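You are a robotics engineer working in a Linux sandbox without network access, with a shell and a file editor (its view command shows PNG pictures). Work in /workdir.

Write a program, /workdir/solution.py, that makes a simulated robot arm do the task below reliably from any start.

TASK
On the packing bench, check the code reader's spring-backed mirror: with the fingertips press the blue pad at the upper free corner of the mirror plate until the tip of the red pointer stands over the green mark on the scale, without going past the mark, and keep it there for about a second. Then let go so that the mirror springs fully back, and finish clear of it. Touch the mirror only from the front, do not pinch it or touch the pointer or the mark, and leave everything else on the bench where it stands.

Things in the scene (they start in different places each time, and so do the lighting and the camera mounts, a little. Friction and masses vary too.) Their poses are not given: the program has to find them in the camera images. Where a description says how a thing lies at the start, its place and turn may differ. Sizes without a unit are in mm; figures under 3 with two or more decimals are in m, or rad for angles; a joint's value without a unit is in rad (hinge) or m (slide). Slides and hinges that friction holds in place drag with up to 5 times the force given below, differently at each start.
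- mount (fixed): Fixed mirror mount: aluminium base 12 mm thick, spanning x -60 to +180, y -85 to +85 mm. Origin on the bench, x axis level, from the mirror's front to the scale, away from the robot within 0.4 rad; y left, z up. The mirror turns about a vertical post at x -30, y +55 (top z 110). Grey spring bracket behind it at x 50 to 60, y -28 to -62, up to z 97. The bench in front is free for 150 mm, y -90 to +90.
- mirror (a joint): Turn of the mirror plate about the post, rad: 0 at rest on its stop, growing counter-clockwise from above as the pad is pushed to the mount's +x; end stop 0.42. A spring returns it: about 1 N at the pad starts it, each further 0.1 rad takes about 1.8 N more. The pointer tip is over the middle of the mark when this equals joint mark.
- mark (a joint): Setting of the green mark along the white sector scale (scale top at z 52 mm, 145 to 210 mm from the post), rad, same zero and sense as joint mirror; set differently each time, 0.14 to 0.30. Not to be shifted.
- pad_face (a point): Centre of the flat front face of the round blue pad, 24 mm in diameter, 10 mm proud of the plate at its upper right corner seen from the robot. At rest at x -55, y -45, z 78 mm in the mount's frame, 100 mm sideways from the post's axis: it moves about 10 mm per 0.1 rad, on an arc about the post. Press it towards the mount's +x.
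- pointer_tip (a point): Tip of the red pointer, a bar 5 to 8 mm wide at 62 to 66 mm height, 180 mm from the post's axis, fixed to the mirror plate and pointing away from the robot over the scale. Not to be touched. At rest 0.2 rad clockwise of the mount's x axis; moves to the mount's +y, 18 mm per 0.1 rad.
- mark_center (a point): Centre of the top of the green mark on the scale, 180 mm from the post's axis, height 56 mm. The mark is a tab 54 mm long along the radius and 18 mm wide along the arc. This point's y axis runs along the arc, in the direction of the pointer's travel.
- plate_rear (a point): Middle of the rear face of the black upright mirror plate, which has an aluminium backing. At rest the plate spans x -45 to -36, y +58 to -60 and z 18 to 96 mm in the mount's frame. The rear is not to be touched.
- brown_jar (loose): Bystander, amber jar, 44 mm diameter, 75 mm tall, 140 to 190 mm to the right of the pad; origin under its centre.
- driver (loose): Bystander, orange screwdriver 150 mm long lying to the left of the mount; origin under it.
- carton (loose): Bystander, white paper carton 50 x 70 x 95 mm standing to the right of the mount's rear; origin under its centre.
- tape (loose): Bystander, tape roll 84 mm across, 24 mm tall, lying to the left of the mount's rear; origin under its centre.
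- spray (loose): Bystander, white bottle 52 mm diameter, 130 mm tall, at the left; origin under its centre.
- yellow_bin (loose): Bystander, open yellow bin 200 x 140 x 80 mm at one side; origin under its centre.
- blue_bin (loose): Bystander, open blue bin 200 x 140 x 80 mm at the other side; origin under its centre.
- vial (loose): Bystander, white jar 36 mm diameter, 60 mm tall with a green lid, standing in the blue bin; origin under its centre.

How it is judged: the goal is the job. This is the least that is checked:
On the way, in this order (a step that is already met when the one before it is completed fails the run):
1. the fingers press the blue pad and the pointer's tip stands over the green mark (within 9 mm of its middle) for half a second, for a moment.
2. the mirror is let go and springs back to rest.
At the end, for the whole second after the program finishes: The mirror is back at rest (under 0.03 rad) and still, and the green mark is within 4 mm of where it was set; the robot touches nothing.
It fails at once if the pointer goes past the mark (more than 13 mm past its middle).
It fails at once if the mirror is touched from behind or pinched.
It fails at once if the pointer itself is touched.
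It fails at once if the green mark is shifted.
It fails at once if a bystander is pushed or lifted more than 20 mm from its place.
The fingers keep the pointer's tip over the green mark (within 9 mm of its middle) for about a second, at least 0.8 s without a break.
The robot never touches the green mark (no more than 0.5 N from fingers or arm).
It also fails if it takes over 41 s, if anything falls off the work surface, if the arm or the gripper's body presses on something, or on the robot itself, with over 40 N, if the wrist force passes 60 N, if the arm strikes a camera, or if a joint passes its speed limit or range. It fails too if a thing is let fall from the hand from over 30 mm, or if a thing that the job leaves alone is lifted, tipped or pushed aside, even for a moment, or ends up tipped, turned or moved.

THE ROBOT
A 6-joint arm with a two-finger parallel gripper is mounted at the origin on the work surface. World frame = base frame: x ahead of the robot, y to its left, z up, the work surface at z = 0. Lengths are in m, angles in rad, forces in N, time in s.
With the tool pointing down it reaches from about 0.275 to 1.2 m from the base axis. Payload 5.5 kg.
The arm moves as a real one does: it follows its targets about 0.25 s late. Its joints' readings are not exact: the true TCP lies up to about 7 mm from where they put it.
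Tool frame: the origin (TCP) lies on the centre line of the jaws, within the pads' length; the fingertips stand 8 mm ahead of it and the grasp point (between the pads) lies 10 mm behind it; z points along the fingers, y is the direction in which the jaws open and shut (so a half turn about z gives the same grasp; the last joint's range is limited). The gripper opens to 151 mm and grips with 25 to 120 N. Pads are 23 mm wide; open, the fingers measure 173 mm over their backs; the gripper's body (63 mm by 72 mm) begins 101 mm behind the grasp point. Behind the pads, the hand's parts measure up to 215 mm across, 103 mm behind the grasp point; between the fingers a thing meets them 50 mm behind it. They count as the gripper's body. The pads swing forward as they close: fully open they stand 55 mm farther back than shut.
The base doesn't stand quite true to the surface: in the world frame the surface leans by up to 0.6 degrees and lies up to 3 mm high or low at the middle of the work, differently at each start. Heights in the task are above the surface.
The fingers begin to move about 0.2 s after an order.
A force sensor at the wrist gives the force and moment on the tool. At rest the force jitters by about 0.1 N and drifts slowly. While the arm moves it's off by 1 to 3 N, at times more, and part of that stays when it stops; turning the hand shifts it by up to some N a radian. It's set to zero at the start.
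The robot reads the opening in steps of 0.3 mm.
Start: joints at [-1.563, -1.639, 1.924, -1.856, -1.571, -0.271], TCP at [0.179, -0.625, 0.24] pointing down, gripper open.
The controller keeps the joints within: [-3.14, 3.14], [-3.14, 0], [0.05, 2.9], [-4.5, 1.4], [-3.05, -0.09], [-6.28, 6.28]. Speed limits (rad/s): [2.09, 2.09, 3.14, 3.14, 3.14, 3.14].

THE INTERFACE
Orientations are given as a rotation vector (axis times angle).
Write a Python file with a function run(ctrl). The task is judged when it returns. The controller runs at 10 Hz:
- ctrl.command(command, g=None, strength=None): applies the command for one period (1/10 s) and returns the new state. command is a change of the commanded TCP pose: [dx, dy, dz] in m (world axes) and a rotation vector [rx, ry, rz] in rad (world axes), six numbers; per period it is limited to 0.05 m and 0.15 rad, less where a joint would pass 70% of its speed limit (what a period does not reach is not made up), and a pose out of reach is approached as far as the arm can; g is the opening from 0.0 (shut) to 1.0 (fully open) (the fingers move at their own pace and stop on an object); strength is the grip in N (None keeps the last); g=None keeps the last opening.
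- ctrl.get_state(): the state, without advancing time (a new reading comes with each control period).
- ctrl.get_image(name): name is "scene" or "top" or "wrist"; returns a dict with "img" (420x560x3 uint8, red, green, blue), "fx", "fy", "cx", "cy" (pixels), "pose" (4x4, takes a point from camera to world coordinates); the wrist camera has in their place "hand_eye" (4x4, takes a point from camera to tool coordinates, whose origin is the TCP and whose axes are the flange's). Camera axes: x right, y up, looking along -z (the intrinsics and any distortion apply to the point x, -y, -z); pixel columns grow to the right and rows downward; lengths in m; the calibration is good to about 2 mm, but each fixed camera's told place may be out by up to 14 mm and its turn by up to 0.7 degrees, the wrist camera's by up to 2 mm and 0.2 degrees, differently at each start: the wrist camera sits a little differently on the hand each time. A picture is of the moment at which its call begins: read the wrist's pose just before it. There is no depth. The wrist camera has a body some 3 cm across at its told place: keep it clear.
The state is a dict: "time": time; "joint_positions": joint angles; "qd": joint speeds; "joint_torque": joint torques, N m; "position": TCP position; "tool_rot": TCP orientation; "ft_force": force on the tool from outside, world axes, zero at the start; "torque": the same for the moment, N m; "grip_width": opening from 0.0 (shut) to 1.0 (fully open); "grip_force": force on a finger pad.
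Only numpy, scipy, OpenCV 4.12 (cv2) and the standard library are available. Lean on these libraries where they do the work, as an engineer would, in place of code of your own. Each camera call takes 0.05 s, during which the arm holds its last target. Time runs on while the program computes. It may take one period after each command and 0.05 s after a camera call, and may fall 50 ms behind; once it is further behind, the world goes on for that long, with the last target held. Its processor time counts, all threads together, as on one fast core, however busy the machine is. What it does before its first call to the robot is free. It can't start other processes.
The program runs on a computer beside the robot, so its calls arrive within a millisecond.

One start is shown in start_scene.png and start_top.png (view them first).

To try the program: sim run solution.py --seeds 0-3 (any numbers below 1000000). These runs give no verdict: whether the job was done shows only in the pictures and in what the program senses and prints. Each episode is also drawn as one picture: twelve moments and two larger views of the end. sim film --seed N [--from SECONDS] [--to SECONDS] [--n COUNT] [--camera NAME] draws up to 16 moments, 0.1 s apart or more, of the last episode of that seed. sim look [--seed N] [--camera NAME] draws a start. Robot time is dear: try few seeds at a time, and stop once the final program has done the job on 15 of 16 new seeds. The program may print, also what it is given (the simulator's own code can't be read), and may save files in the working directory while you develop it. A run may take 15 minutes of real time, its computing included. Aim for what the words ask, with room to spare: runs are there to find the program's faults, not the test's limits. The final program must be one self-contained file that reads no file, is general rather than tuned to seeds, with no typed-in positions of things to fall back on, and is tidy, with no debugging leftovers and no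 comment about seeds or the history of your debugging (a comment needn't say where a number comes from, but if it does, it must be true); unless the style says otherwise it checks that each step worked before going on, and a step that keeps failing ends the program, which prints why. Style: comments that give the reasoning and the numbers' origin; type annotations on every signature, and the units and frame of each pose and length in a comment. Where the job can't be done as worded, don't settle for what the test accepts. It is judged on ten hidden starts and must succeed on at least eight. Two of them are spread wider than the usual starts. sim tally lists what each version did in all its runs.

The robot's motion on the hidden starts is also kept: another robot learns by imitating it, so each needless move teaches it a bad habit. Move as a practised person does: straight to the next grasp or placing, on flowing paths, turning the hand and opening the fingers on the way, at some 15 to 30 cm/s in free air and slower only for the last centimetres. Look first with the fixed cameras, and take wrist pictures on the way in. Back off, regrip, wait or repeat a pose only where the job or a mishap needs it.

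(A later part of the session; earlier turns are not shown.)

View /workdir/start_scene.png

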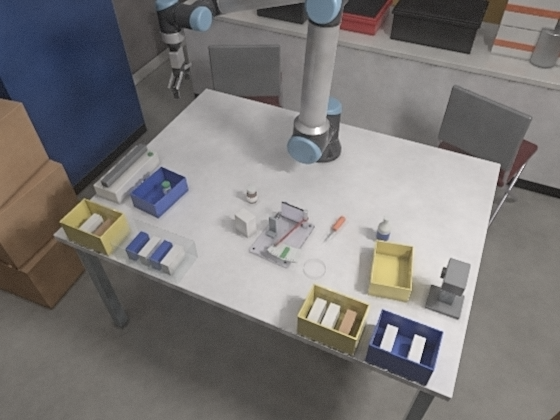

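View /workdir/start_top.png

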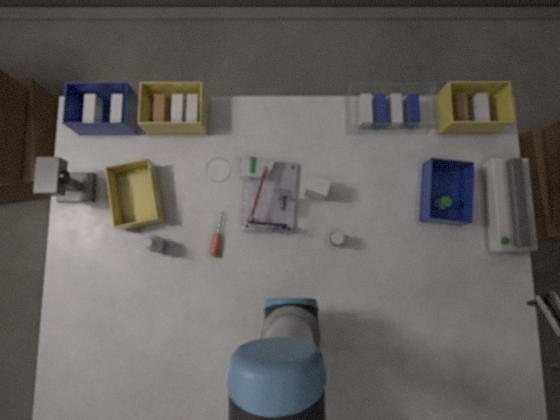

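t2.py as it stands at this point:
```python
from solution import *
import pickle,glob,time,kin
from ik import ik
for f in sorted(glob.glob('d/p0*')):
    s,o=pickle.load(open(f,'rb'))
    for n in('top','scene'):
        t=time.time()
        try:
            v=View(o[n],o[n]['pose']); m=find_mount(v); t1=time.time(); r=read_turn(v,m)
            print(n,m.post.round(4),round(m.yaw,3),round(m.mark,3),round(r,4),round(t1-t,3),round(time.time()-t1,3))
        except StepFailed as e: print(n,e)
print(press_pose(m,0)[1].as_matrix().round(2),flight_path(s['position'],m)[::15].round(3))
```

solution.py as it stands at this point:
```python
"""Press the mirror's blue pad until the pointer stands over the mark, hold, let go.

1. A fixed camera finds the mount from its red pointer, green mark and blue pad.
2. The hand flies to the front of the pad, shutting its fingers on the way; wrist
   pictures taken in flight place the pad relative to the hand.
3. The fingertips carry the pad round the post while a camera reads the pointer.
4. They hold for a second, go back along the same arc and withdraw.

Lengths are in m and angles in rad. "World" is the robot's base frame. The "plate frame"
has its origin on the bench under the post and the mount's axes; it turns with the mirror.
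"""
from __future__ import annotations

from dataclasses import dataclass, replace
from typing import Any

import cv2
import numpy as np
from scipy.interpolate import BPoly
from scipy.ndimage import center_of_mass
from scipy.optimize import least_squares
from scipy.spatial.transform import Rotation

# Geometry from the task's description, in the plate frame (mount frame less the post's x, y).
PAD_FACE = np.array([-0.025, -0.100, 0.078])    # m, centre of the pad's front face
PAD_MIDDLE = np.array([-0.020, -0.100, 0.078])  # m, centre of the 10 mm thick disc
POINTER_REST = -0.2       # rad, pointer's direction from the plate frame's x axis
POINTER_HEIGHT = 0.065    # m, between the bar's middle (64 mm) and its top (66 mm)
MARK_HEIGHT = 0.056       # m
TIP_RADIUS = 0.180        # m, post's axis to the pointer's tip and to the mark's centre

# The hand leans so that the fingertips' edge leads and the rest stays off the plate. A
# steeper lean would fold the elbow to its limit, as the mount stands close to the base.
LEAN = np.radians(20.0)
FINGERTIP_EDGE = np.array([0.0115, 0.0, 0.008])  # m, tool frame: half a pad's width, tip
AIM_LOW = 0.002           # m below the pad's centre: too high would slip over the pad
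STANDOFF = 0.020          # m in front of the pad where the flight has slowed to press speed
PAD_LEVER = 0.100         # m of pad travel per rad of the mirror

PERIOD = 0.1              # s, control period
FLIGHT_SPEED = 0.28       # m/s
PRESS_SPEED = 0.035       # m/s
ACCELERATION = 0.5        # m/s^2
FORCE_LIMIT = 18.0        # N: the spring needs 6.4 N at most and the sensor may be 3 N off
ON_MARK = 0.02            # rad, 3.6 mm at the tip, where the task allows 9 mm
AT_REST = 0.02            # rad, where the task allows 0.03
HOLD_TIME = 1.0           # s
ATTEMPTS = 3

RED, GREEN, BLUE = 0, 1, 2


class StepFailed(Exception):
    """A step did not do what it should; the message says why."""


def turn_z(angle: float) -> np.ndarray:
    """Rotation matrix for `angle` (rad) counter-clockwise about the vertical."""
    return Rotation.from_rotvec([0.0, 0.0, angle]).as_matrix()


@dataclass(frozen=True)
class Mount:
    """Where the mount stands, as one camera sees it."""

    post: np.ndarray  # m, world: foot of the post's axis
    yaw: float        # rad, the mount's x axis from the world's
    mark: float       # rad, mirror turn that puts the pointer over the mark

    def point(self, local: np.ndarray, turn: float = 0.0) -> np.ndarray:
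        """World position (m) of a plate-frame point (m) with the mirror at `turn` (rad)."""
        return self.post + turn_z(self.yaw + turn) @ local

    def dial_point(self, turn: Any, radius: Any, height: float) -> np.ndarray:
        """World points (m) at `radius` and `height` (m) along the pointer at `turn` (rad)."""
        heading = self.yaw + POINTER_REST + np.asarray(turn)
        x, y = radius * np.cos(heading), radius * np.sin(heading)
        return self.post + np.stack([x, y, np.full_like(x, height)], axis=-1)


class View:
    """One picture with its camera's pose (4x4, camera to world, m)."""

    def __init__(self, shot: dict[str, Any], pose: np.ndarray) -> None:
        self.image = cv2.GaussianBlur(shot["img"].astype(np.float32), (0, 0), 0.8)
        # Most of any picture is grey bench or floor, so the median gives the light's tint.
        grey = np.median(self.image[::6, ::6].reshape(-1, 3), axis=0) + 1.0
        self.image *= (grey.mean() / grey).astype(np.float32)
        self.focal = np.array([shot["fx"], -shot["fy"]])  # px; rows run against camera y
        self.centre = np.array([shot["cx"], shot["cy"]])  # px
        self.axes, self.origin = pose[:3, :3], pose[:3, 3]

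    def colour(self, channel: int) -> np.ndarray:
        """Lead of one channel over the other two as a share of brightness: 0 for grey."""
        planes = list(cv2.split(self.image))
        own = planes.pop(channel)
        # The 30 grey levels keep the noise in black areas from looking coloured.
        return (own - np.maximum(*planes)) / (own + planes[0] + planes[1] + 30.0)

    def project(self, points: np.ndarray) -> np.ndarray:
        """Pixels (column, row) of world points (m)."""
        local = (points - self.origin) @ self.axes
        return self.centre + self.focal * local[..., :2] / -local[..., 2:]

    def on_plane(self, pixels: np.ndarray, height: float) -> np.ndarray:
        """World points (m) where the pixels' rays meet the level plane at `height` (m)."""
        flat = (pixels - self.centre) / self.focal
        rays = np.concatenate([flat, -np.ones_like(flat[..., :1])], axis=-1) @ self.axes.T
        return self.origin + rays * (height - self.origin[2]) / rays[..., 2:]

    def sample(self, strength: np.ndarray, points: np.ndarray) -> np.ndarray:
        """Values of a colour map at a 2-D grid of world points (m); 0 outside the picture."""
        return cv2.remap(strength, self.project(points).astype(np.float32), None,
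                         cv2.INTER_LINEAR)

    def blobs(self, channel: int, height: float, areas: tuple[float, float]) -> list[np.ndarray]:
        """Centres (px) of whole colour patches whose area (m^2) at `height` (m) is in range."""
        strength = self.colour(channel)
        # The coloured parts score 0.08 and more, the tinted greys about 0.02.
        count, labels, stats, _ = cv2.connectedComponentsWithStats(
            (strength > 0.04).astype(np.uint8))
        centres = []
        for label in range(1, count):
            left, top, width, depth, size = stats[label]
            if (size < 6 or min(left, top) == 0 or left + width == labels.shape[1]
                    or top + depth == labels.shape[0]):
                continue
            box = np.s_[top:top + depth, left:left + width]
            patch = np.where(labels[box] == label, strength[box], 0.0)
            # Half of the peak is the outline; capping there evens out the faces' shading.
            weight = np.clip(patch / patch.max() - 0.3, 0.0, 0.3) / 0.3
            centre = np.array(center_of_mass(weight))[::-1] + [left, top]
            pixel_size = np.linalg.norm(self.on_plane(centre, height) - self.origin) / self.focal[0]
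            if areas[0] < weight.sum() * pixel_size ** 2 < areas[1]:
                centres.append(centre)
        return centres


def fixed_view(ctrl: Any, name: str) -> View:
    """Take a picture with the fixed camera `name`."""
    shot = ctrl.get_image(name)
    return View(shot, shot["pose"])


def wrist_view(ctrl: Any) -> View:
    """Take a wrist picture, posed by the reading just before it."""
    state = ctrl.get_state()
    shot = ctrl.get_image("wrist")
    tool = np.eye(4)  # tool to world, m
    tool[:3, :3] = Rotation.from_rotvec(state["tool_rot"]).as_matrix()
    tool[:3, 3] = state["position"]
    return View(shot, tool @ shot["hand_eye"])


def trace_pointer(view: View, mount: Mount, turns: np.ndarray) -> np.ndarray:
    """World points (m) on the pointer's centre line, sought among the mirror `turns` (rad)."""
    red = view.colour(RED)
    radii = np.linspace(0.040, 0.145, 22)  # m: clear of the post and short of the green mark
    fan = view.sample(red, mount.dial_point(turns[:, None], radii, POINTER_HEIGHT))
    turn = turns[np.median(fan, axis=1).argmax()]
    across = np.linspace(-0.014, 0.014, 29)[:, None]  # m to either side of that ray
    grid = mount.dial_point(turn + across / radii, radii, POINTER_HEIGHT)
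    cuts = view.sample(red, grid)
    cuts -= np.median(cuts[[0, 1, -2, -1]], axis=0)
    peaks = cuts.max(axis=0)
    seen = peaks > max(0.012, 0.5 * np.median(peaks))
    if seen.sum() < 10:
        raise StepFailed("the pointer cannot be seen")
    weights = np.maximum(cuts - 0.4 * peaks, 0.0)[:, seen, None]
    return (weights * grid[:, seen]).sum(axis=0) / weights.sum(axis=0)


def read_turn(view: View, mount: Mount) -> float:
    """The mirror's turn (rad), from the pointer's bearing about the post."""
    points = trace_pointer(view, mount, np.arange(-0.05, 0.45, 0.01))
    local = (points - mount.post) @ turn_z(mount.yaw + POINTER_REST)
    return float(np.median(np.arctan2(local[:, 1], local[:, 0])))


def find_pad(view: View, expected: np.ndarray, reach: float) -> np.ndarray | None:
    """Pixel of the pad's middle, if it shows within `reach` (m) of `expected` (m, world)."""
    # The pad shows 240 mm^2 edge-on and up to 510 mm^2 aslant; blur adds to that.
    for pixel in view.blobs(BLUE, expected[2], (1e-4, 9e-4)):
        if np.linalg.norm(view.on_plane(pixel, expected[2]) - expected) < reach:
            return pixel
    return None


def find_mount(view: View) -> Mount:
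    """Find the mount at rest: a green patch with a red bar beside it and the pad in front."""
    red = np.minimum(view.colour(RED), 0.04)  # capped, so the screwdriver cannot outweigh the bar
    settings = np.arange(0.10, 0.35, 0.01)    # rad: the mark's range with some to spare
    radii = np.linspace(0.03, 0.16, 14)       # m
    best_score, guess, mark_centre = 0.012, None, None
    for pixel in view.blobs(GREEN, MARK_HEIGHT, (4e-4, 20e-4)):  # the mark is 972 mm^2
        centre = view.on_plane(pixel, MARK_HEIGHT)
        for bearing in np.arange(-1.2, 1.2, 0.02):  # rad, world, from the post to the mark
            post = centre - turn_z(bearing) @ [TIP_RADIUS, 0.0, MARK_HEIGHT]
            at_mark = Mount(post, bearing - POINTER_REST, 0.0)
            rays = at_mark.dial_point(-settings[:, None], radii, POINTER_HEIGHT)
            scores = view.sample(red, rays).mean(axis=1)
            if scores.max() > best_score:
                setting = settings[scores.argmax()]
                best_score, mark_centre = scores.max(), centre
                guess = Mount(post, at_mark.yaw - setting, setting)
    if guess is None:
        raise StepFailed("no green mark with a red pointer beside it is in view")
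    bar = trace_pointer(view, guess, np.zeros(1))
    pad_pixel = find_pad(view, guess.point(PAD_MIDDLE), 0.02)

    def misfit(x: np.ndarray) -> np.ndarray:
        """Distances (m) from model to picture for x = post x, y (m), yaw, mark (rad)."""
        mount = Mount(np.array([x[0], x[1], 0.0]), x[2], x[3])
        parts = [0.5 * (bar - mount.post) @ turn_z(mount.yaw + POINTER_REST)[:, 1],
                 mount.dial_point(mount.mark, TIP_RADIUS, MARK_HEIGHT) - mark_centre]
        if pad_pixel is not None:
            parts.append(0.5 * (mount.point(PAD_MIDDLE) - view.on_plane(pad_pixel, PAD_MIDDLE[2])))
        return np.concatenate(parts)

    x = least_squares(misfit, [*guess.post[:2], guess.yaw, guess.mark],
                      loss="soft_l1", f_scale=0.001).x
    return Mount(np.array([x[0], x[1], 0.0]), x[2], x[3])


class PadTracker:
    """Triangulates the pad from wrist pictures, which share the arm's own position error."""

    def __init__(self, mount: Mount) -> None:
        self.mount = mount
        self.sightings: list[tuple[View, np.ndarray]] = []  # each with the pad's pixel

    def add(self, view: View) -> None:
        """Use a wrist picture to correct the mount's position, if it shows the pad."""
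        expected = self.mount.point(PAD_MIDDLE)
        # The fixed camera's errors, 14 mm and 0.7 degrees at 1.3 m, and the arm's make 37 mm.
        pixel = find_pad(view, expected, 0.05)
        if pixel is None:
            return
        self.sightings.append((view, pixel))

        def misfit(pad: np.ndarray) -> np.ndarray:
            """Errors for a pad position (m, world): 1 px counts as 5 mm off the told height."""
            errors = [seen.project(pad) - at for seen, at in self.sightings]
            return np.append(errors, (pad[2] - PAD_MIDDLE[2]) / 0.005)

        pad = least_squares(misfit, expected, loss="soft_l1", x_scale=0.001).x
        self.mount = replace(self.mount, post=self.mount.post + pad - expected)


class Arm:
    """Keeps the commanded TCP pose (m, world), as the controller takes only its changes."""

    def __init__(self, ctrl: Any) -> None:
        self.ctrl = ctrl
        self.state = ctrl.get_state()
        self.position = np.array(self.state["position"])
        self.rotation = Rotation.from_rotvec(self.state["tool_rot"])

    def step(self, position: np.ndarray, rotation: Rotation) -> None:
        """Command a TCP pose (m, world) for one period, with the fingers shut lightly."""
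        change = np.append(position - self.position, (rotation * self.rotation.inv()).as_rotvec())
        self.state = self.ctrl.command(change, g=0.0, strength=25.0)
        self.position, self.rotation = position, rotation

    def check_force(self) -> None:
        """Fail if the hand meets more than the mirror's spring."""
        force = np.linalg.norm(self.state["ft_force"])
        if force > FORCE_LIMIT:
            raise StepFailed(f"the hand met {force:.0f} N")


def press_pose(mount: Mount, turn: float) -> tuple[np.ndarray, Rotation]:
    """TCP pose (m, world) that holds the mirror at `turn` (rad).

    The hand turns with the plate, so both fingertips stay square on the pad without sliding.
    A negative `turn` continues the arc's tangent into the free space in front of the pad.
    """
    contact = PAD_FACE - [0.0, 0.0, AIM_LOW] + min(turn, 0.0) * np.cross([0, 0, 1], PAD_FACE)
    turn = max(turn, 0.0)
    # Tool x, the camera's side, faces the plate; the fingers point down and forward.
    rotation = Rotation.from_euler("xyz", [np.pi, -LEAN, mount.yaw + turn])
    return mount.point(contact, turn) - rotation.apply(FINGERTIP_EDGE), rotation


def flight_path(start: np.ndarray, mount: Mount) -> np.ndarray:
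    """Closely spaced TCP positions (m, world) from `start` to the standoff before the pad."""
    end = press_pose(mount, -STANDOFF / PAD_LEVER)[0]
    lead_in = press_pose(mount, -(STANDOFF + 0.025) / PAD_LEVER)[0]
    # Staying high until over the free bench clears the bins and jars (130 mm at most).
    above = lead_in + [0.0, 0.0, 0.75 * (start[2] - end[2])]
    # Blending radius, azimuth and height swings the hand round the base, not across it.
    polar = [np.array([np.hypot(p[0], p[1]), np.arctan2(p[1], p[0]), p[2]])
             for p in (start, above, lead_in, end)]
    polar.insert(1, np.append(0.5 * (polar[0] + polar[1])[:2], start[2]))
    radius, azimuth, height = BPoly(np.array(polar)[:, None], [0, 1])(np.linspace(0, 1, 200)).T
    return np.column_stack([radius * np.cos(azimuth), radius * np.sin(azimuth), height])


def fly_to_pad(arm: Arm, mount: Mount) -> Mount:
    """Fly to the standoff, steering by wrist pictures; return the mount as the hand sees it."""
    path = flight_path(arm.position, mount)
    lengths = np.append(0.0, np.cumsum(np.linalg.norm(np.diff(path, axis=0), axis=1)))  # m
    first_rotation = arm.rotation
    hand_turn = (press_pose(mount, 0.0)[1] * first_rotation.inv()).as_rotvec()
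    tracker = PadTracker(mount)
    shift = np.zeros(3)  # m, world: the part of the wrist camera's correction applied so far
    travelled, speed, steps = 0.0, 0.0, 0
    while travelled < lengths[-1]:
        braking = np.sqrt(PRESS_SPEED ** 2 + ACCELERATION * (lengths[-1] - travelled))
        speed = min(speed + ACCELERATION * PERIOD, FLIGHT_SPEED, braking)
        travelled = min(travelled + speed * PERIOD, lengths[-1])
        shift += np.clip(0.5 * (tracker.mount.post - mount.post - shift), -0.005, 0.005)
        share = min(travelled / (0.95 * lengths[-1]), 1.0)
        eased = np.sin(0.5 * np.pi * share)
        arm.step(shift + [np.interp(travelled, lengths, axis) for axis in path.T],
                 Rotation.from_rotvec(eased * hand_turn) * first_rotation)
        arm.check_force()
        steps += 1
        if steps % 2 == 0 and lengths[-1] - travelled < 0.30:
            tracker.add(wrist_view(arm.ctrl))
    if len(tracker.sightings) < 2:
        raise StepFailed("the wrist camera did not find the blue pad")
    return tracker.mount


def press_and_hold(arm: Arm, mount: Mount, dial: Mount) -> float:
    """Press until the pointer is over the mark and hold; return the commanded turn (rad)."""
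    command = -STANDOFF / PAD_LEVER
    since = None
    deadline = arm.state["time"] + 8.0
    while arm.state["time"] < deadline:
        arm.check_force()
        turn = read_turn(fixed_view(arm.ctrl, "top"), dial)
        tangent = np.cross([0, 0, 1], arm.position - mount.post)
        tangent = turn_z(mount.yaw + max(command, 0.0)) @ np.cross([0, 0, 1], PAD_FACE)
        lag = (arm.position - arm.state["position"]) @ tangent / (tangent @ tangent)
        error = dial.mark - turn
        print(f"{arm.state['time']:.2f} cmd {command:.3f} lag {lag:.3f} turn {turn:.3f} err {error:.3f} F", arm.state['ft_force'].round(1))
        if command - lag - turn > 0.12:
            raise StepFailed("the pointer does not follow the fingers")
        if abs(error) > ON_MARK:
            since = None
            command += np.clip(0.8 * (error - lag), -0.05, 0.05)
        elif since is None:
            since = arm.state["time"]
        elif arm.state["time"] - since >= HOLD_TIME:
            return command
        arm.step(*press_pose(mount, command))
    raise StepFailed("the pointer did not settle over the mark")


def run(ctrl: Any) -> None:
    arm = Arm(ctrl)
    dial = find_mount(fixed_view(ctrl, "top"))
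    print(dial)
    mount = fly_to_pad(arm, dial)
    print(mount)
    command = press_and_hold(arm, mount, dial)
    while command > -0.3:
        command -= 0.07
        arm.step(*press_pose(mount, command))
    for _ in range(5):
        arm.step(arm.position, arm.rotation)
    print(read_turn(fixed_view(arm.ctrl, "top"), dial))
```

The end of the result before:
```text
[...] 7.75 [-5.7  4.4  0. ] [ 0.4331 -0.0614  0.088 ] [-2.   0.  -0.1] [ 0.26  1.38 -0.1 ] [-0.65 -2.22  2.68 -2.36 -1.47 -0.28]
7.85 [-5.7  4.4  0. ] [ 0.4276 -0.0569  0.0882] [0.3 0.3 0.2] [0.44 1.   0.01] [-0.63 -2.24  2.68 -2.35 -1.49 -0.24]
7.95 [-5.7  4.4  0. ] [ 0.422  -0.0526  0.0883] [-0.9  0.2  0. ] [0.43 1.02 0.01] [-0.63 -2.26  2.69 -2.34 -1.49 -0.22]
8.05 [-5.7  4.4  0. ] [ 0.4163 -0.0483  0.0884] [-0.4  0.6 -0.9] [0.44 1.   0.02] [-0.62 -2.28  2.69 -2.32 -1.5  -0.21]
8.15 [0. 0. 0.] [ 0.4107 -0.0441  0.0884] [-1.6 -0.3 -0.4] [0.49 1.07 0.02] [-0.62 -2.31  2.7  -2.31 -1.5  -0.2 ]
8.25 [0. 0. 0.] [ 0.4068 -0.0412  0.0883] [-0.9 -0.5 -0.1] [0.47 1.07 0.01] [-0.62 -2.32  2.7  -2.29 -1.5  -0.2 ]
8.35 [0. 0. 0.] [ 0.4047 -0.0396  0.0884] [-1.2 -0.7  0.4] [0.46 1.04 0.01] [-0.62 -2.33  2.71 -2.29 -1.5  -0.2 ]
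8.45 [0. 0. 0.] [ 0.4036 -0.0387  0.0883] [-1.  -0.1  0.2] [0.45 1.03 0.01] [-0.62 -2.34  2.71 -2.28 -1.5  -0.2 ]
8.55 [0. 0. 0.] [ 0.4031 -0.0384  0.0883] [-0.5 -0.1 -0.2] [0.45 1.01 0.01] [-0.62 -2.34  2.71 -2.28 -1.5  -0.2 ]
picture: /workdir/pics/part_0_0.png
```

```bash
cd /workdir; cp solution.py probe.py; cat >> probe.py <<'E'

def run(ctrl):
    arm = Arm(ctrl)
    dial = find_mount(fixed_view(ctrl, "top"))
    mount = fly_to_pad(arm, dial); print(mount)
    for dz in (-16,-12,-8,-4,0,4,8,12,15):
        m=replace(mount,post=mount.post+[0,0,(dz+2)/1000])
        for c in (-.1,-.1,-.1,-.1,-.05,0,.05,.1,.1,.1,.1,.1,.1,.1,.1): arm.step(*press_pose(m,c))
        t=np.mean([read_turn(fixed_view(ctrl,"top"),dial) for _ in range(3)])
        print(dz,round(t,4),ctrl.get_state()['ft_force'].round(1))
        for c in (.03,-.04,-.1,-.1): arm.step(*press_pose(m,c))
E
sim run probe.py --seeds 0
```

```text
seed 0: ran (23.4 s)
  peaks (forces smoothed over 0.04 s; joint_speed as a share of its limit): {'wrist_N': 2.92, 'joint_speed': 0.2}
  printed:
    Mount(post=array([0.50570469, 0.01706343, 0.0086624 ]), yaw=np.float64(-0.40784957449718096), mark=np.float64(0.2852188111022451))
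    -16 0.0801 [-2.5  1.8  0.1]
    -12 0.0851 [-2.2  2.7  0.6]
    -8 0.0853 [-2.3  2.1  0.7]
    -4 0.0847 [-2.5  2.3  0.1]
    0 0.0856 [-2.3  2.2  0.7]
    4 0.0854 [-2.4  2.   0.6]
    8 0.0843 [-2.3  1.9  0.2]
    12 0.0226 [-1.7  1.2  0.3]
    15 -0.0028 [-0.8  0.3 -0.3]
seed 0 drawn, picture: /workdir/pics/film_8_0.png
1 run
```

```bash
cd /workdir; python - <<'E'
s=open('solution.py').read()
s=s[:s.index("def fly_to_pad")]
def rep(a,b):
    global s
    assert a in s,a
    s=s.replace(a,b)
rep('''AIM_LOW = 0.002           # m below the pad's centre: too high would slip over the pad
STANDOFF = 0.020          # m in front of the pad where the flight has slowed to press speed
PAD_LEVER = 0.100         # m of pad travel per rad of the mirror
''','''AIM_LOW = 0.003   # m under the pad's centre: too high slips off, too low still presses
PAD_LEVER = 0.100  # m of pad travel per rad of the mirror
STANDOFF = 0.020   # m in front of the pad where the flight has slowed to the press's speed
CLEARANCE = 0.040  # m in front of the pad, and as much above it, where the hand ends
''')
rep('''PERIOD = 0.1              # s, control period
FLIGHT_SPEED = 0.28       # m/s
PRESS_SPEED = 0.035       # m/s
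ACCELERATION = 0.5        # m/s^2
FORCE_LIMIT = 18.0        # N: the spring needs 6.4 N at most and the sensor may be 3 N off
ON_MARK = 0.02            # rad, 3.6 mm at the tip, where the task allows 9 mm
AT_REST = 0.02            # rad, where the task allows 0.03
HOLD_TIME = 1.0           # s
ATTEMPTS = 3
''','''PERIOD = 0.1         # s, control period
PICTURE_TIME = 0.05  # s that a camera call takes
FLIGHT_SPEED = 0.28  # m/s
PRESS_SPEED = 0.035  # m/s, slow enough to read the pointer every 5 mm of pad travel
LET_GO_SPEED = 0.08  # m/s, so that the plate follows the fingers gently onto its stop
ACCELERATION = 0.5   # m/s^2; braking takes half of it

FORCE_LIMIT = 18.0   # N: about twice the spring's 6.4 N at most plus the sensor's 3 N error
MISSED = 0.12        # rad the hand may lead the pointer: 12 mm, more than the pad stands proud
ON_MARK = 0.02       # rad: 3.6 mm at the tip, where the task allows 9 mm
AT_REST = 0.02       # rad, where the task allows 0.03
HOLD_TIME = 0.9      # s; the arm's 0.25 s delay in letting go makes it a good second
PRESS_TIMEOUT = 6.0  # s, twice what press and hold take for the farthest mark
ATTEMPTS = 3         # as many as fit safely into the 41 s allowed
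''')
rep('''POINTER_REST = -0.2       # rad, pointer's direction from the plate frame's x axis
POINTER_HEIGHT = 0.065    # m, between the bar's middle (64 mm) and its top (66 mm)
MARK_HEIGHT = 0.056       # m
TIP_RADIUS = 0.180        # m''','''PAD_TANGENT = np.cross([0, 0, 1], PAD_FACE)     # m per rad, the way the pad moves
POINTER_REST = -0.2     # rad, the pointer's direction from the plate frame's x axis
POINTER_HEIGHT = 0.065  # m, between the bar's middle (64 mm) and its top (66 mm)
MARK_HEIGHT = 0.056     # m
TIP_RADIUS = 0.180      # m''')
rep("AIM_LOW = 0.003   #","AIM_LOW = 0.003    #")
rep("min(turn, 0.0) * np.cross([0, 0, 1], PAD_FACE)","min(turn, 0.0) * PAD_TANGENT")
rep('''    red = np.minimum(view.colour(RED), 0.04)  # capped, so the screwdriver cannot outweigh the bar
''','''    # The top-hat keeps only narrow red things (the bar is 2 to 3 px wide, 5 px blurred), and
    # the cap keeps a short bright one from outweighing the long bar.
    red = np.minimum(cv2.morphologyEx(view.colour(RED), cv2.MORPH_TOPHAT, np.ones((7, 7))), 0.04)
''')
rep('''        # The 30 grey levels keep the noise in black areas from looking coloured.
        return (own - np.maximum(*planes)) / (own + planes[0] + planes[1] + 30.0)
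''','''        lead = own - np.maximum(*planes)
        if channel == RED:  # more green than blue means yellow, orange or brown
            lead -= 0.5 * np.maximum(planes[0] - planes[1], 0.0)
        # The 30 grey levels keep the noise in black areas from looking coloured.
        return lead / (own + planes[0] + planes[1] + 30.0)
''')
rep("best_score, guess, mark_centre = 0.012, None, None","best_score, guess, mark_centre = FAINTEST_RED, None, None")
rep("max(0.012, 0.5","max(FAINTEST_RED, 0.5")
rep("RED, GREEN, BLUE = 0, 1, 2\n","RED, GREEN, BLUE = 0, 1, 2  # picture channels\nFAINTEST_RED = 0.012        # colour score; the pointer gives about 0.05 from above\n")
rep('''class PadTracker:''','''class Dial:
    """Reads the pointer with the fixed cameras, each against the mount as it saw it at rest.

    Pointer and mark are compared within one camera, so that camera's placing error cancels.
    """

    def __init__(self, ctrl: Any) -> None:
        self.ctrl = ctrl
        self.mounts: dict[str, Mount] = {}  # by camera name, the sharper view first
        reasons = []
        for name in ("top", "scene"):
            try:
                self.mounts[name] = find_mount(fixed_view(ctrl, name))
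            except StepFailed as reason:
                reasons.append(f"{name} camera: {reason}")
        if not self.mounts:
            raise StepFailed("; ".join(reasons))

    def read(self) -> tuple[float, float]:
        """The mirror's turn and the mark's setting (rad), by the first camera that sees it."""
        for name, mount in self.mounts.items():
            with suppress(StepFailed):
                return read_turn(fixed_view(self.ctrl, name), mount), mount.mark
        raise StepFailed("no fixed camera sees the pointer")


class PadTracker:''')
rep("from dataclasses","from contextlib import suppress\nfrom dataclasses")
rep('''        self.rotation = Rotation.from_rotvec(self.state["tool_rot"])

''','''        self.rotation = Rotation.from_rotvec(self.state["tool_rot"])

''')
s+='''def paced(length: float, top_speed: float, end_speed: float) -> Iterator[float]:
    """Distance covered (m) after each period of a move of `length` (m); speeds in m/s."""
    travelled, speed = 0.0, 0.0
    while travelled < length:
        braking = np.sqrt(end_speed ** 2 + ACCELERATION * (length - travelled))
        speed = min(speed + ACCELERATION * PERIOD, top_speed, braking)
        travelled = min(travelled + speed * PERIOD, length)
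        yield travelled


def fly_to_pad(arm: Arm, tracker: PadTracker) -> None:
    """Fly to the standoff, turning the hand and correcting by wrist pictures on the way."""
    planned = tracker.mount
    path = flight_path(arm.position, planned)
    lengths = np.append(0.0, np.cumsum(np.linalg.norm(np.diff(path, axis=0), axis=1)))  # m
    first_rotation = arm.rotation
    hand_turn = (press_pose(planned, 0.0)[1] * first_rotation.inv()).as_rotvec()  # rad, world
    shift = np.zeros(3)  # m, world: the share of the wrist camera's correction applied so far
    for count, travelled in enumerate(paced(lengths[-1], FLIGHT_SPEED, PRESS_SPEED)):
        # Corrections are eased in, 4 mm a period at most, to keep the path smooth.
        shift += np.clip(0.35 * (tracker.mount.post - planned.post - shift), -0.004, 0.004)
        turned = np.sin(0.5 * np.pi * travelled / lengths[-1])  # nearly done before the descent
        arm.step(shift + [np.interp(travelled, lengths, axis) for axis in path.T],
                 Rotation.from_rotvec(turned * hand_turn) * first_rotation)
        arm.check_force()
        # The pad is in the wrist camera's view for about the last 0.3 m.
        if count % 2 == 0 and lengths[-1] - travelled < 0.30:
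            tracker.add(wrist_view(arm.ctrl))
    if len(tracker.sightings) < 2:
        raise StepFailed("the wrist camera did not find the blue pad")


def press_and_hold(arm: Arm, mount: Mount, dial: Dial) -> None:
    """From the standoff, press until the pointer is over the mark, and hold it there."""
    stride = PRESS_SPEED * (PERIOD + PICTURE_TIME) / PAD_LEVER  # rad per pass of the loop
    deadline = arm.state["time"] + PRESS_TIMEOUT
    arrived: float | None = None  # s, since when the pointer has been over the mark
    arm.push = -STANDOFF / PAD_LEVER
    while arm.state["time"] < deadline:
        arm.check_force()
        turn, mark = dial.read()
        # The arm runs late: `pending` (rad) is the push ordered but not yet made.
        tangent = turn_z(mount.yaw + max(arm.push, 0.0)) @ PAD_TANGENT
        pending = (arm.position - arm.state["position"]) @ tangent / (tangent @ tangent)
        if arm.push - pending - turn > MISSED:
            raise StepFailed("the pointer does not follow the fingers")
        if abs(mark - turn) > ON_MARK:
            arrived = None
            # Ordering less than what is then still missing comes up to the mark from below.
            arm.push += np.clip(0.8 * (mark - turn - pending), -stride, stride)
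        elif arrived is None:
            arrived = arm.state["time"]
        elif arm.state["time"] - arrived > HOLD_TIME - 0.5 * PERIOD:
            return
        arm.step(*press_pose(mount, arm.push))
    raise StepFailed("the pointer did not settle over the mark")


def let_go(arm: Arm, mount: Mount) -> None:
    """Go back along the arc of the press, then on up and away from the plate."""
    first = arm.push
    for travelled in paced(first * PAD_LEVER + CLEARANCE, LET_GO_SPEED, 0.0):
        arm.push = first - travelled / PAD_LEVER
        position, rotation = press_pose(mount, arm.push)
        # The rise begins once the fingertips are the standoff's half away from the pad.
        away = (-arm.push * PAD_LEVER - 0.5 * STANDOFF) / (CLEARANCE - 0.5 * STANDOFF)
        arm.step(position + [0.0, 0.0, CLEARANCE * max(away, 0.0) ** 2], rotation)


def check_at_rest(arm: Arm, dial: Dial) -> None:
    """Confirm that the mirror has sprung back, allowing it up to a second."""
    for _ in range(7):
        turn = dial.read()[0]
        if abs(turn) < AT_REST:
            return
        arm.step(arm.position, arm.rotation)
    raise StepFailed(f"the mirror stays turned by {turn:.2f} rad")


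def check_mirror(ctrl: Any) -> None:
    """Do the whole job, backing off and coming in again if a press goes wrong."""
    arm = Arm(ctrl)
    dial = Dial(ctrl)
    tracker = PadTracker(next(iter(dial.mounts.values())))
    for attempt in range(1, ATTEMPTS + 1):
        fly_to_pad(arm, tracker)
        try:
            press_and_hold(arm, tracker.mount, dial)
            pressed = True
        except StepFailed as reason:
            print(f"Press {attempt} failed: {reason}.")
            pressed = False
        let_go(arm, tracker.mount)
        check_at_rest(arm, dial)
        if pressed:
            return
    raise StepFailed(f"the press failed {ATTEMPTS} times")


def run(ctrl: Any) -> None:
    """Entry point: do the job, or print why it was given up."""
    try:
        check_mirror(ctrl)
        print("Done: the pointer was held over the mark and the mirror is back at rest.")
    except StepFailed as reason:
        print(f"Stopped: {reason}.")
'''
rep("from typing import Any","from typing import Any, Iterator")
rep('''        self.rotation = Rotation.from_rotvec(self.state["tool_rot"])
''','''        self.rotation = Rotation.from_rotvec(self.state["tool_rot"])
        self.push = 0.0  # rad: the commanded place along the press's arc, see press_pose
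''')
rep("1. A fixed camera finds","1. The fixed cameras find")
rep("while a camera reads","while a fixed camera reads")
open('solution.py','w').write(s)
E
python t2.py | head -12
mkdir -p L; for i in $(seq 100 139); do for c in top scene; do p=$(sim look --seed $i --camera $c | awk '{print $2}'); mv $p L/${c}_$i.png; done; done
cat > t3.py <<'E'
from solution import *
import pickle,glob,time
s,o=pickle.load(open(sorted(glob.glob('d/p0*'))[0],'rb'))
for i in range(100,140):
    out=[]
    for n in('top','scene'):
        sh=dict(o[n],img=cv2.imread(f'L/{n}_{i}.png')[...,::-1])
        try:
            v=View(sh,sh['pose']); m=find_mount(v); r=read_turn(v,m)
            b=trace_pointer(v,m,np.zeros(1)); red=np.median(v.sample(v.colour(RED),b[None]))
            out.append(f"{n} {m.point(PAD_MIDDLE)[:2].round(3)} yaw {m.yaw:.2f} mark {m.mark:.3f} r {r:.3f} red {red:.3f} n{len(b)} pad {find_pad(v,m.point(PAD_MIDDLE),.02) is not None}")
        except StepFailed as e: out.append(f"{n} {e}")
    print(i,' | '.join(out))
E
python t3.py
```

```text
top [0.5125 0.0162 0.    ] -0.408 0.285 -0.003 0.08 0.007
scene [0.4902 0.0178 0.    ] -0.38 0.28 -0.0002 0.042 0.003
top [0.4883 0.2003 0.    ] 0.36 0.193 -0.0009 0.069 0.003
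scene [0.5232 0.1853 0.    ] 0.403 0.183 -0.0 0.035 0.003
top [ 0.4503 -0.0309  0.    ] 0.057 0.164 -0.0013 0.068 0.003
scene [ 0.4598 -0.0228  0.    ] 0.07 0.16 0.0016 0.04 0.003
top [0.4815 0.1136 0.    ] -0.348 0.242 -0.0005 0.069 0.003
scene [0.4674 0.0979 0.    ] -0.33 0.253 0.0009 0.038 0.003
top [0.5198 0.0558 0.    ] -0.334 0.245 -0.0006 0.053 0.003
scene [0.5074 0.0691 0.    ] -0.303 0.236 0.001 0.035 0.003
top [0.4753 0.0935 0.    ] -0.19 0.16 -0.0016 0.07 0.003
scene [0.4747 0.0735 0.    ] -0.151 0.156 -0.0016 0.04 0.004
100 top [0.445 0.121] yaw -0.39 mark 0.321 r -0.001 red 0.052 n22 pad True | scene [0.421 0.113] yaw -0.32 mark 0.297 r -0.000 red 0.052 n22 pad False
101 top [ 0.512 -0.085] yaw 0.06 mark 0.193 r -0.001 red 0.040 n22 pad True | scene [ 0.466 -0.105] yaw 0.07 mark 0.203 r -0.001 red 0.011 n22 pad False
102 top [0.491 0.042] yaw -0.16 mark 0.257 r -0.001 red 0.046 n22 pad True | scene [0.451 0.023] yaw -0.15 mark 0.257 r 0.001 red 0.051 n22 pad False
103 top [ 0.511 -0.012] yaw 0.30 mark 0.293 r -0.002 red 0.056 n22 pad True | scene [ 0.467 -0.028] yaw 0.28 mark 0.294 r -0.001 red 0.045 n22 pad False
104 top [ 0.45  -0.012] yaw -0.32 mark 0.207 r 0.001 red 0.052 n22 pad True | scene no green mark with a red pointer beside it is in view
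105 top [0.449 0.088] yaw 0.03 mark 0.206 r -0.002 red 0.038 n22 pad True | scene [0.417 0.082] yaw -0.01 mark 0.213 r 0.000 red 0.042 n22 pad False
106 top [ 0.427 -0.066] yaw -0.05 mark 0.306 r 0.001 red 0.043 n22 pad True | scene [ 0.403 -0.066] yaw -0.04 mark 0.310 r 0.002 red 0.040 n22 pad False
107 top [ 0.511 -0.081] yaw 0.17 mark 0.227 r -0.000 red 0.055 n22 pad True | scene [ 0.48 -0.07] yaw 0.18 mark 0.225 r -0.001 red 0.035 n22 pad False
108 top [ 0.515 -0.128] yaw -0.11 mark 0.190 r -0.003 red 0.015 n22 pad True | scene [ 0.48  -0.108] yaw -0.11 mark 0.178 r -0.000 red 0.042 n22 pad False
109 top [0.454 0.135] yaw -0.11 mark 0.245 r -0.001 red 0.049 n22 pad True | scene no green mark with a red pointer beside it is in view
110 top [0.455 0.009] yaw -0.01 mark 0.181 r -0.003 red 0.061 n22 pad True | scene [0.466 0.014] yaw 0.00 mark 0.183 r 0.000 red 0.066 n22 pad False
111 top [ 0.434 -0.051] yaw 0.12 mark 0.272 r -0.002 red 0.022 n22 pad True | scene [ 0.439 -0.053] yaw 0.11 mark 0.277 r -0.000 red 0.016 n22 pad False
112 top [0.517 0.019] yaw -0.37 mark 0.167 r -0.001 red 0.041 n22 pad True | scene [0.485 0.04 ] yaw -0.40 mark 0.158 r 0.000 red 0.043 n22 pad False
113 top [ 0.442 -0.244] yaw 0.09 mark 0.218 r 0.001 red 0.041 n22 pad True | scene [ 0.412 -0.224] yaw 0.09 mark 0.220 r 0.001 red 0.021 n22 pad False
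114 top [ 0.426 -0.157] yaw 0.15 mark 0.246 r -0.001 red 0.057 n22 pad True | scene [ 0.419 -0.158] yaw 0.14 mark 0.242 r 0.000 red 0.046 n22 pad False
115 top [ 0.49  -0.075] yaw 0.27 mark 0.148 r -0.004 red 0.041 n22 pad True | scene [ 0.488 -0.086] yaw 0.25 mark 0.138 r 0.000 red 0.030 n22 pad False
116 top [0.422 0.064] yaw 0.37 mark 0.232 r 0.000 red 0.029 n22 pad True | scene [0.386 0.064] yaw 0.41 mark 0.231 r -0.001 red 0.023 n22 pad False
117 top [ 0.483 -0.224] yaw -0.09 mark 0.218 r -0.005 red 0.058 n22 pad True | scene no green mark with a red pointer beside it is in view
118 top [0.482 0.116] yaw -0.25 mark 0.241 r -0.000 red 0.065 n22 pad True | scene [0.474 0.093] yaw -0.18 mark 0.225 r 0.001 red 0.027 n22 pad False
119 top [0.458 0.061] yaw -0.27 mark 0.263 r -0.001 red 0.061 n22 pad True | scene no green mark with a red pointer beside it is in view
120 top [ 0.467 -0.255] yaw 0.13 mark 0.240 r 0.001 red 0.045 n22 pad True | scene no green mark with a red pointer beside it is in view
121 top [ 0.51  -0.049] yaw 0.07 mark 0.244 r -0.001 red 0.039 n22 pad True | scene [ 0.502 -0.018] yaw 0.04 mark 0.235 r 0.000 red 0.036 n22 pad False
122 top [ 0.461 -0.128] yaw -0.23 mark 0.288 r 0.001 red 0.032 n22 pad True | scene [ 0.463 -0.131] yaw -0.20 mark 0.273 r 0.000 red 0.045 n22 pad False
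123 top [ 0.362 -0.27 ] yaw -0.25 mark 0.176 r -0.000 red 0.058 n22 pad True | scene [ 0.385 -0.252] yaw -0.25 mark 0.175 r 0.001 red 0.041 n22 pad False
124 top [0.444 0.037] yaw 0.21 mark 0.249 r -0.002 red 0.039 n22 pad True | scene [0.418 0.069] yaw 0.22 mark 0.246 r -0.000 red 0.043 n22 pad False
125 top [0.463 0.07 ] yaw -0.28 mark 0.165 r -0.001 red 0.044 n22 pad True | scene [0.456 0.051] yaw -0.21 mark 0.156 r 0.000 red 0.040 n22 pad False
126 top [0.465 0.086] yaw 0.38 mark 0.165 r -0.003 red 0.053 n22 pad True | scene [0.433 0.069] yaw 0.38 mark 0.160 r -0.000 red 0.045 n22 pad False
127 top [ 0.453 -0.06 ] yaw 0.35 mark 0.191 r 0.001 red 0.037 n22 pad True | scene [ 0.437 -0.031] yaw 0.31 mark 0.189 r 0.000 red 0.042 n22 pad False
128 top [ 0.442 -0.107] yaw -0.06 mark 0.154 r 0.000 red 0.040 n22 pad True | scene [ 0.403 -0.104] yaw -0.12 mark 0.163 r -0.002 red -0.018 n20 pad False
129 top [ 0.437 -0.123] yaw 0.29 mark 0.272 r 0.000 red 0.032 n22 pad True | scene [ 0.45  -0.109] yaw 0.30 mark 0.284 r 0.000 red 0.002 n15 pad False
130 top [ 0.388 -0.217] yaw -0.11 mark 0.278 r 0.001 red 0.042 n22 pad True | scene no green mark with a red pointer beside it is in view
131 top [0.438 0.056] yaw -0.25 mark 0.156 r 0.000 red 0.054 n22 pad True | scene [0.41  0.065] yaw -0.28 mark 0.169 r -0.001 red -0.003 n14 pad False
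132 top [0.541 0.004] yaw 0.32 mark 0.286 r -0.002 red 0.034 n22 pad True | scene [0.505 0.024] yaw 0.31 mark 0.279 r 0.001 red 0.057 n22 pad False
133 top [ 0.464 -0.107] yaw 0.08 mark 0.248 r 0.000 red 0.057 n22 pad True | scene [ 0.447 -0.109] yaw 0.09 mark 0.237 r 0.000 red 0.048 n22 pad False
134 top [ 0.439 -0.008] yaw 0.24 mark 0.195 r -0.001 red 0.040 n22 pad True | scene [ 0.431 -0.046] yaw 0.28 mark 0.189 r 0.001 red 0.047 n22 pad False
135 top [ 0.421 -0.228] yaw 0.38 mark 0.183 r 0.003 red 0.040 n22 pad True | scene [ 0.424 -0.199] yaw 0.40 mark 0.174 r -0.001 red 0.012 n22 pad False
136 top [ 0.446 -0.086] yaw -0.09 mark 0.288 r -0.001 red 0.032 n22 pad True | scene [ 0.421 -0.068] yaw -0.12 mark 0.287 r -0.001 red 0.015 n22 pad False
137 top [ 0.448 -0.164] yaw 0.12 mark 0.215 r -0.000 red 0.036 n22 pad True | scene [ 0.443 -0.182] yaw 0.12 mark 0.216 r 0.001 red 0.042 n22 pad False
138 top [0.494 0.09 ] yaw 0.33 mark 0.292 r -0.001 red 0.040 n22 pad True | scene [0.47 0.08] yaw 0.35 mark 0.283 r 0.001 red 0.038 n22 pad False
139 top [0.415 0.114] yaw -0.35 mark 0.307 r 0.000 red 0.048 n22 pad True | scene [0.414 0.106] yaw -0.36 mark 0.296 r -0.001 red 0.042 n22 pad False
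```

```bash
cd /workdir; cat > t4.py <<'E'
from solution import *
import pickle,glob,time
s,o=pickle.load(open(sorted(glob.glob('d/p0*'))[0],'rb'))
T=[]
for i in (100,139,108,111):
    sh=dict(o['top'],img=cv2.imread(f'L/top_{i}.png')[...,::-1])
    v=View(sh,sh['pose']); m=find_mount(v); b=trace_pointer(v,m,np.zeros(1))
    c=v.project(m.dial_point(.1,.09,.06)).astype(int)-45
    cr=lambda a:cv2.resize(a[c[1]:c[1]+90,c[0]:c[0]+90],None,fx=5,fy=5,interpolation=cv2.INTER_NEAREST)
    a=cr(np.ascontiguousarray(sh['img'][...,::-1])); k=cr(np.clip(np.dstack([v.colour(j) for j in (2,1,0)])*2000+40,0,255).astype(np.uint8))
    for p in [*b,m.point(PAD_MIDDLE),m.dial_point(m.mark,.18,.056),m.dial_point(0.,.18,.065),m.post+[0,0,.065]]:
        cv2.circle(k,tuple(((v.project(p)-c+.5)*5).astype(int).tolist()),2,(255,255,255),-1)
    print(i,((b-m.post)@turn_z(m.yaw-.2)[:,1]*1000).round(1), (v.on_plane(find_pad(v,m.point(PAD_MIDDLE),.02),.078)-m.point(PAD_MIDDLE)).round(4))
    T.append(np.vstack([a,k]))
cv2.imwrite('v.png',np.hstack(T))
E
python t4.py
```

View /workdir/v.png

```text
100 [-1.3 -1.1 -0.9 -0.6 -0.3 -0.3 -0.4 -0.4 -0.3 -0.3 -0.2 -0.   0.1  0.2
  0.3  0.4  0.5  0.5  0.5  0.6  0.6  0.7] [-0.0058  0.0025  0.    ]
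139 [-0.3 -0.5 -0.4 -0.2 -0.1  0.1  0.1  0.1  0.1  0.1  0.2  0.3 -0.  -0.4
 -0.4 -0.2  0.   0.4  0.9  0.7  0.  -0.3] [-0.001   0.0002  0.    ]
108 [-0.8 -0.7 -0.6 -0.3 -0.3 -0.2 -0.2 -0.2 -0.1 -0.3 -0.4 -0.4 -0.4 -0.3
 -0.1  0.4  0.7  0.9  1.   0.7  0.4  0.4] [-0.0028  0.0013  0.    ]
111 [-0.3 -0.4 -0.3 -0.1 -0.2 -0.3 -0.2 -0.1 -0.1 -0.2 -0.3 -0.3 -0.2 -0.2
 -0.2 -0.2 -0.1  0.   0.2  0.6  1.   1.2] [-0.0013  0.0006  0.    ]
```

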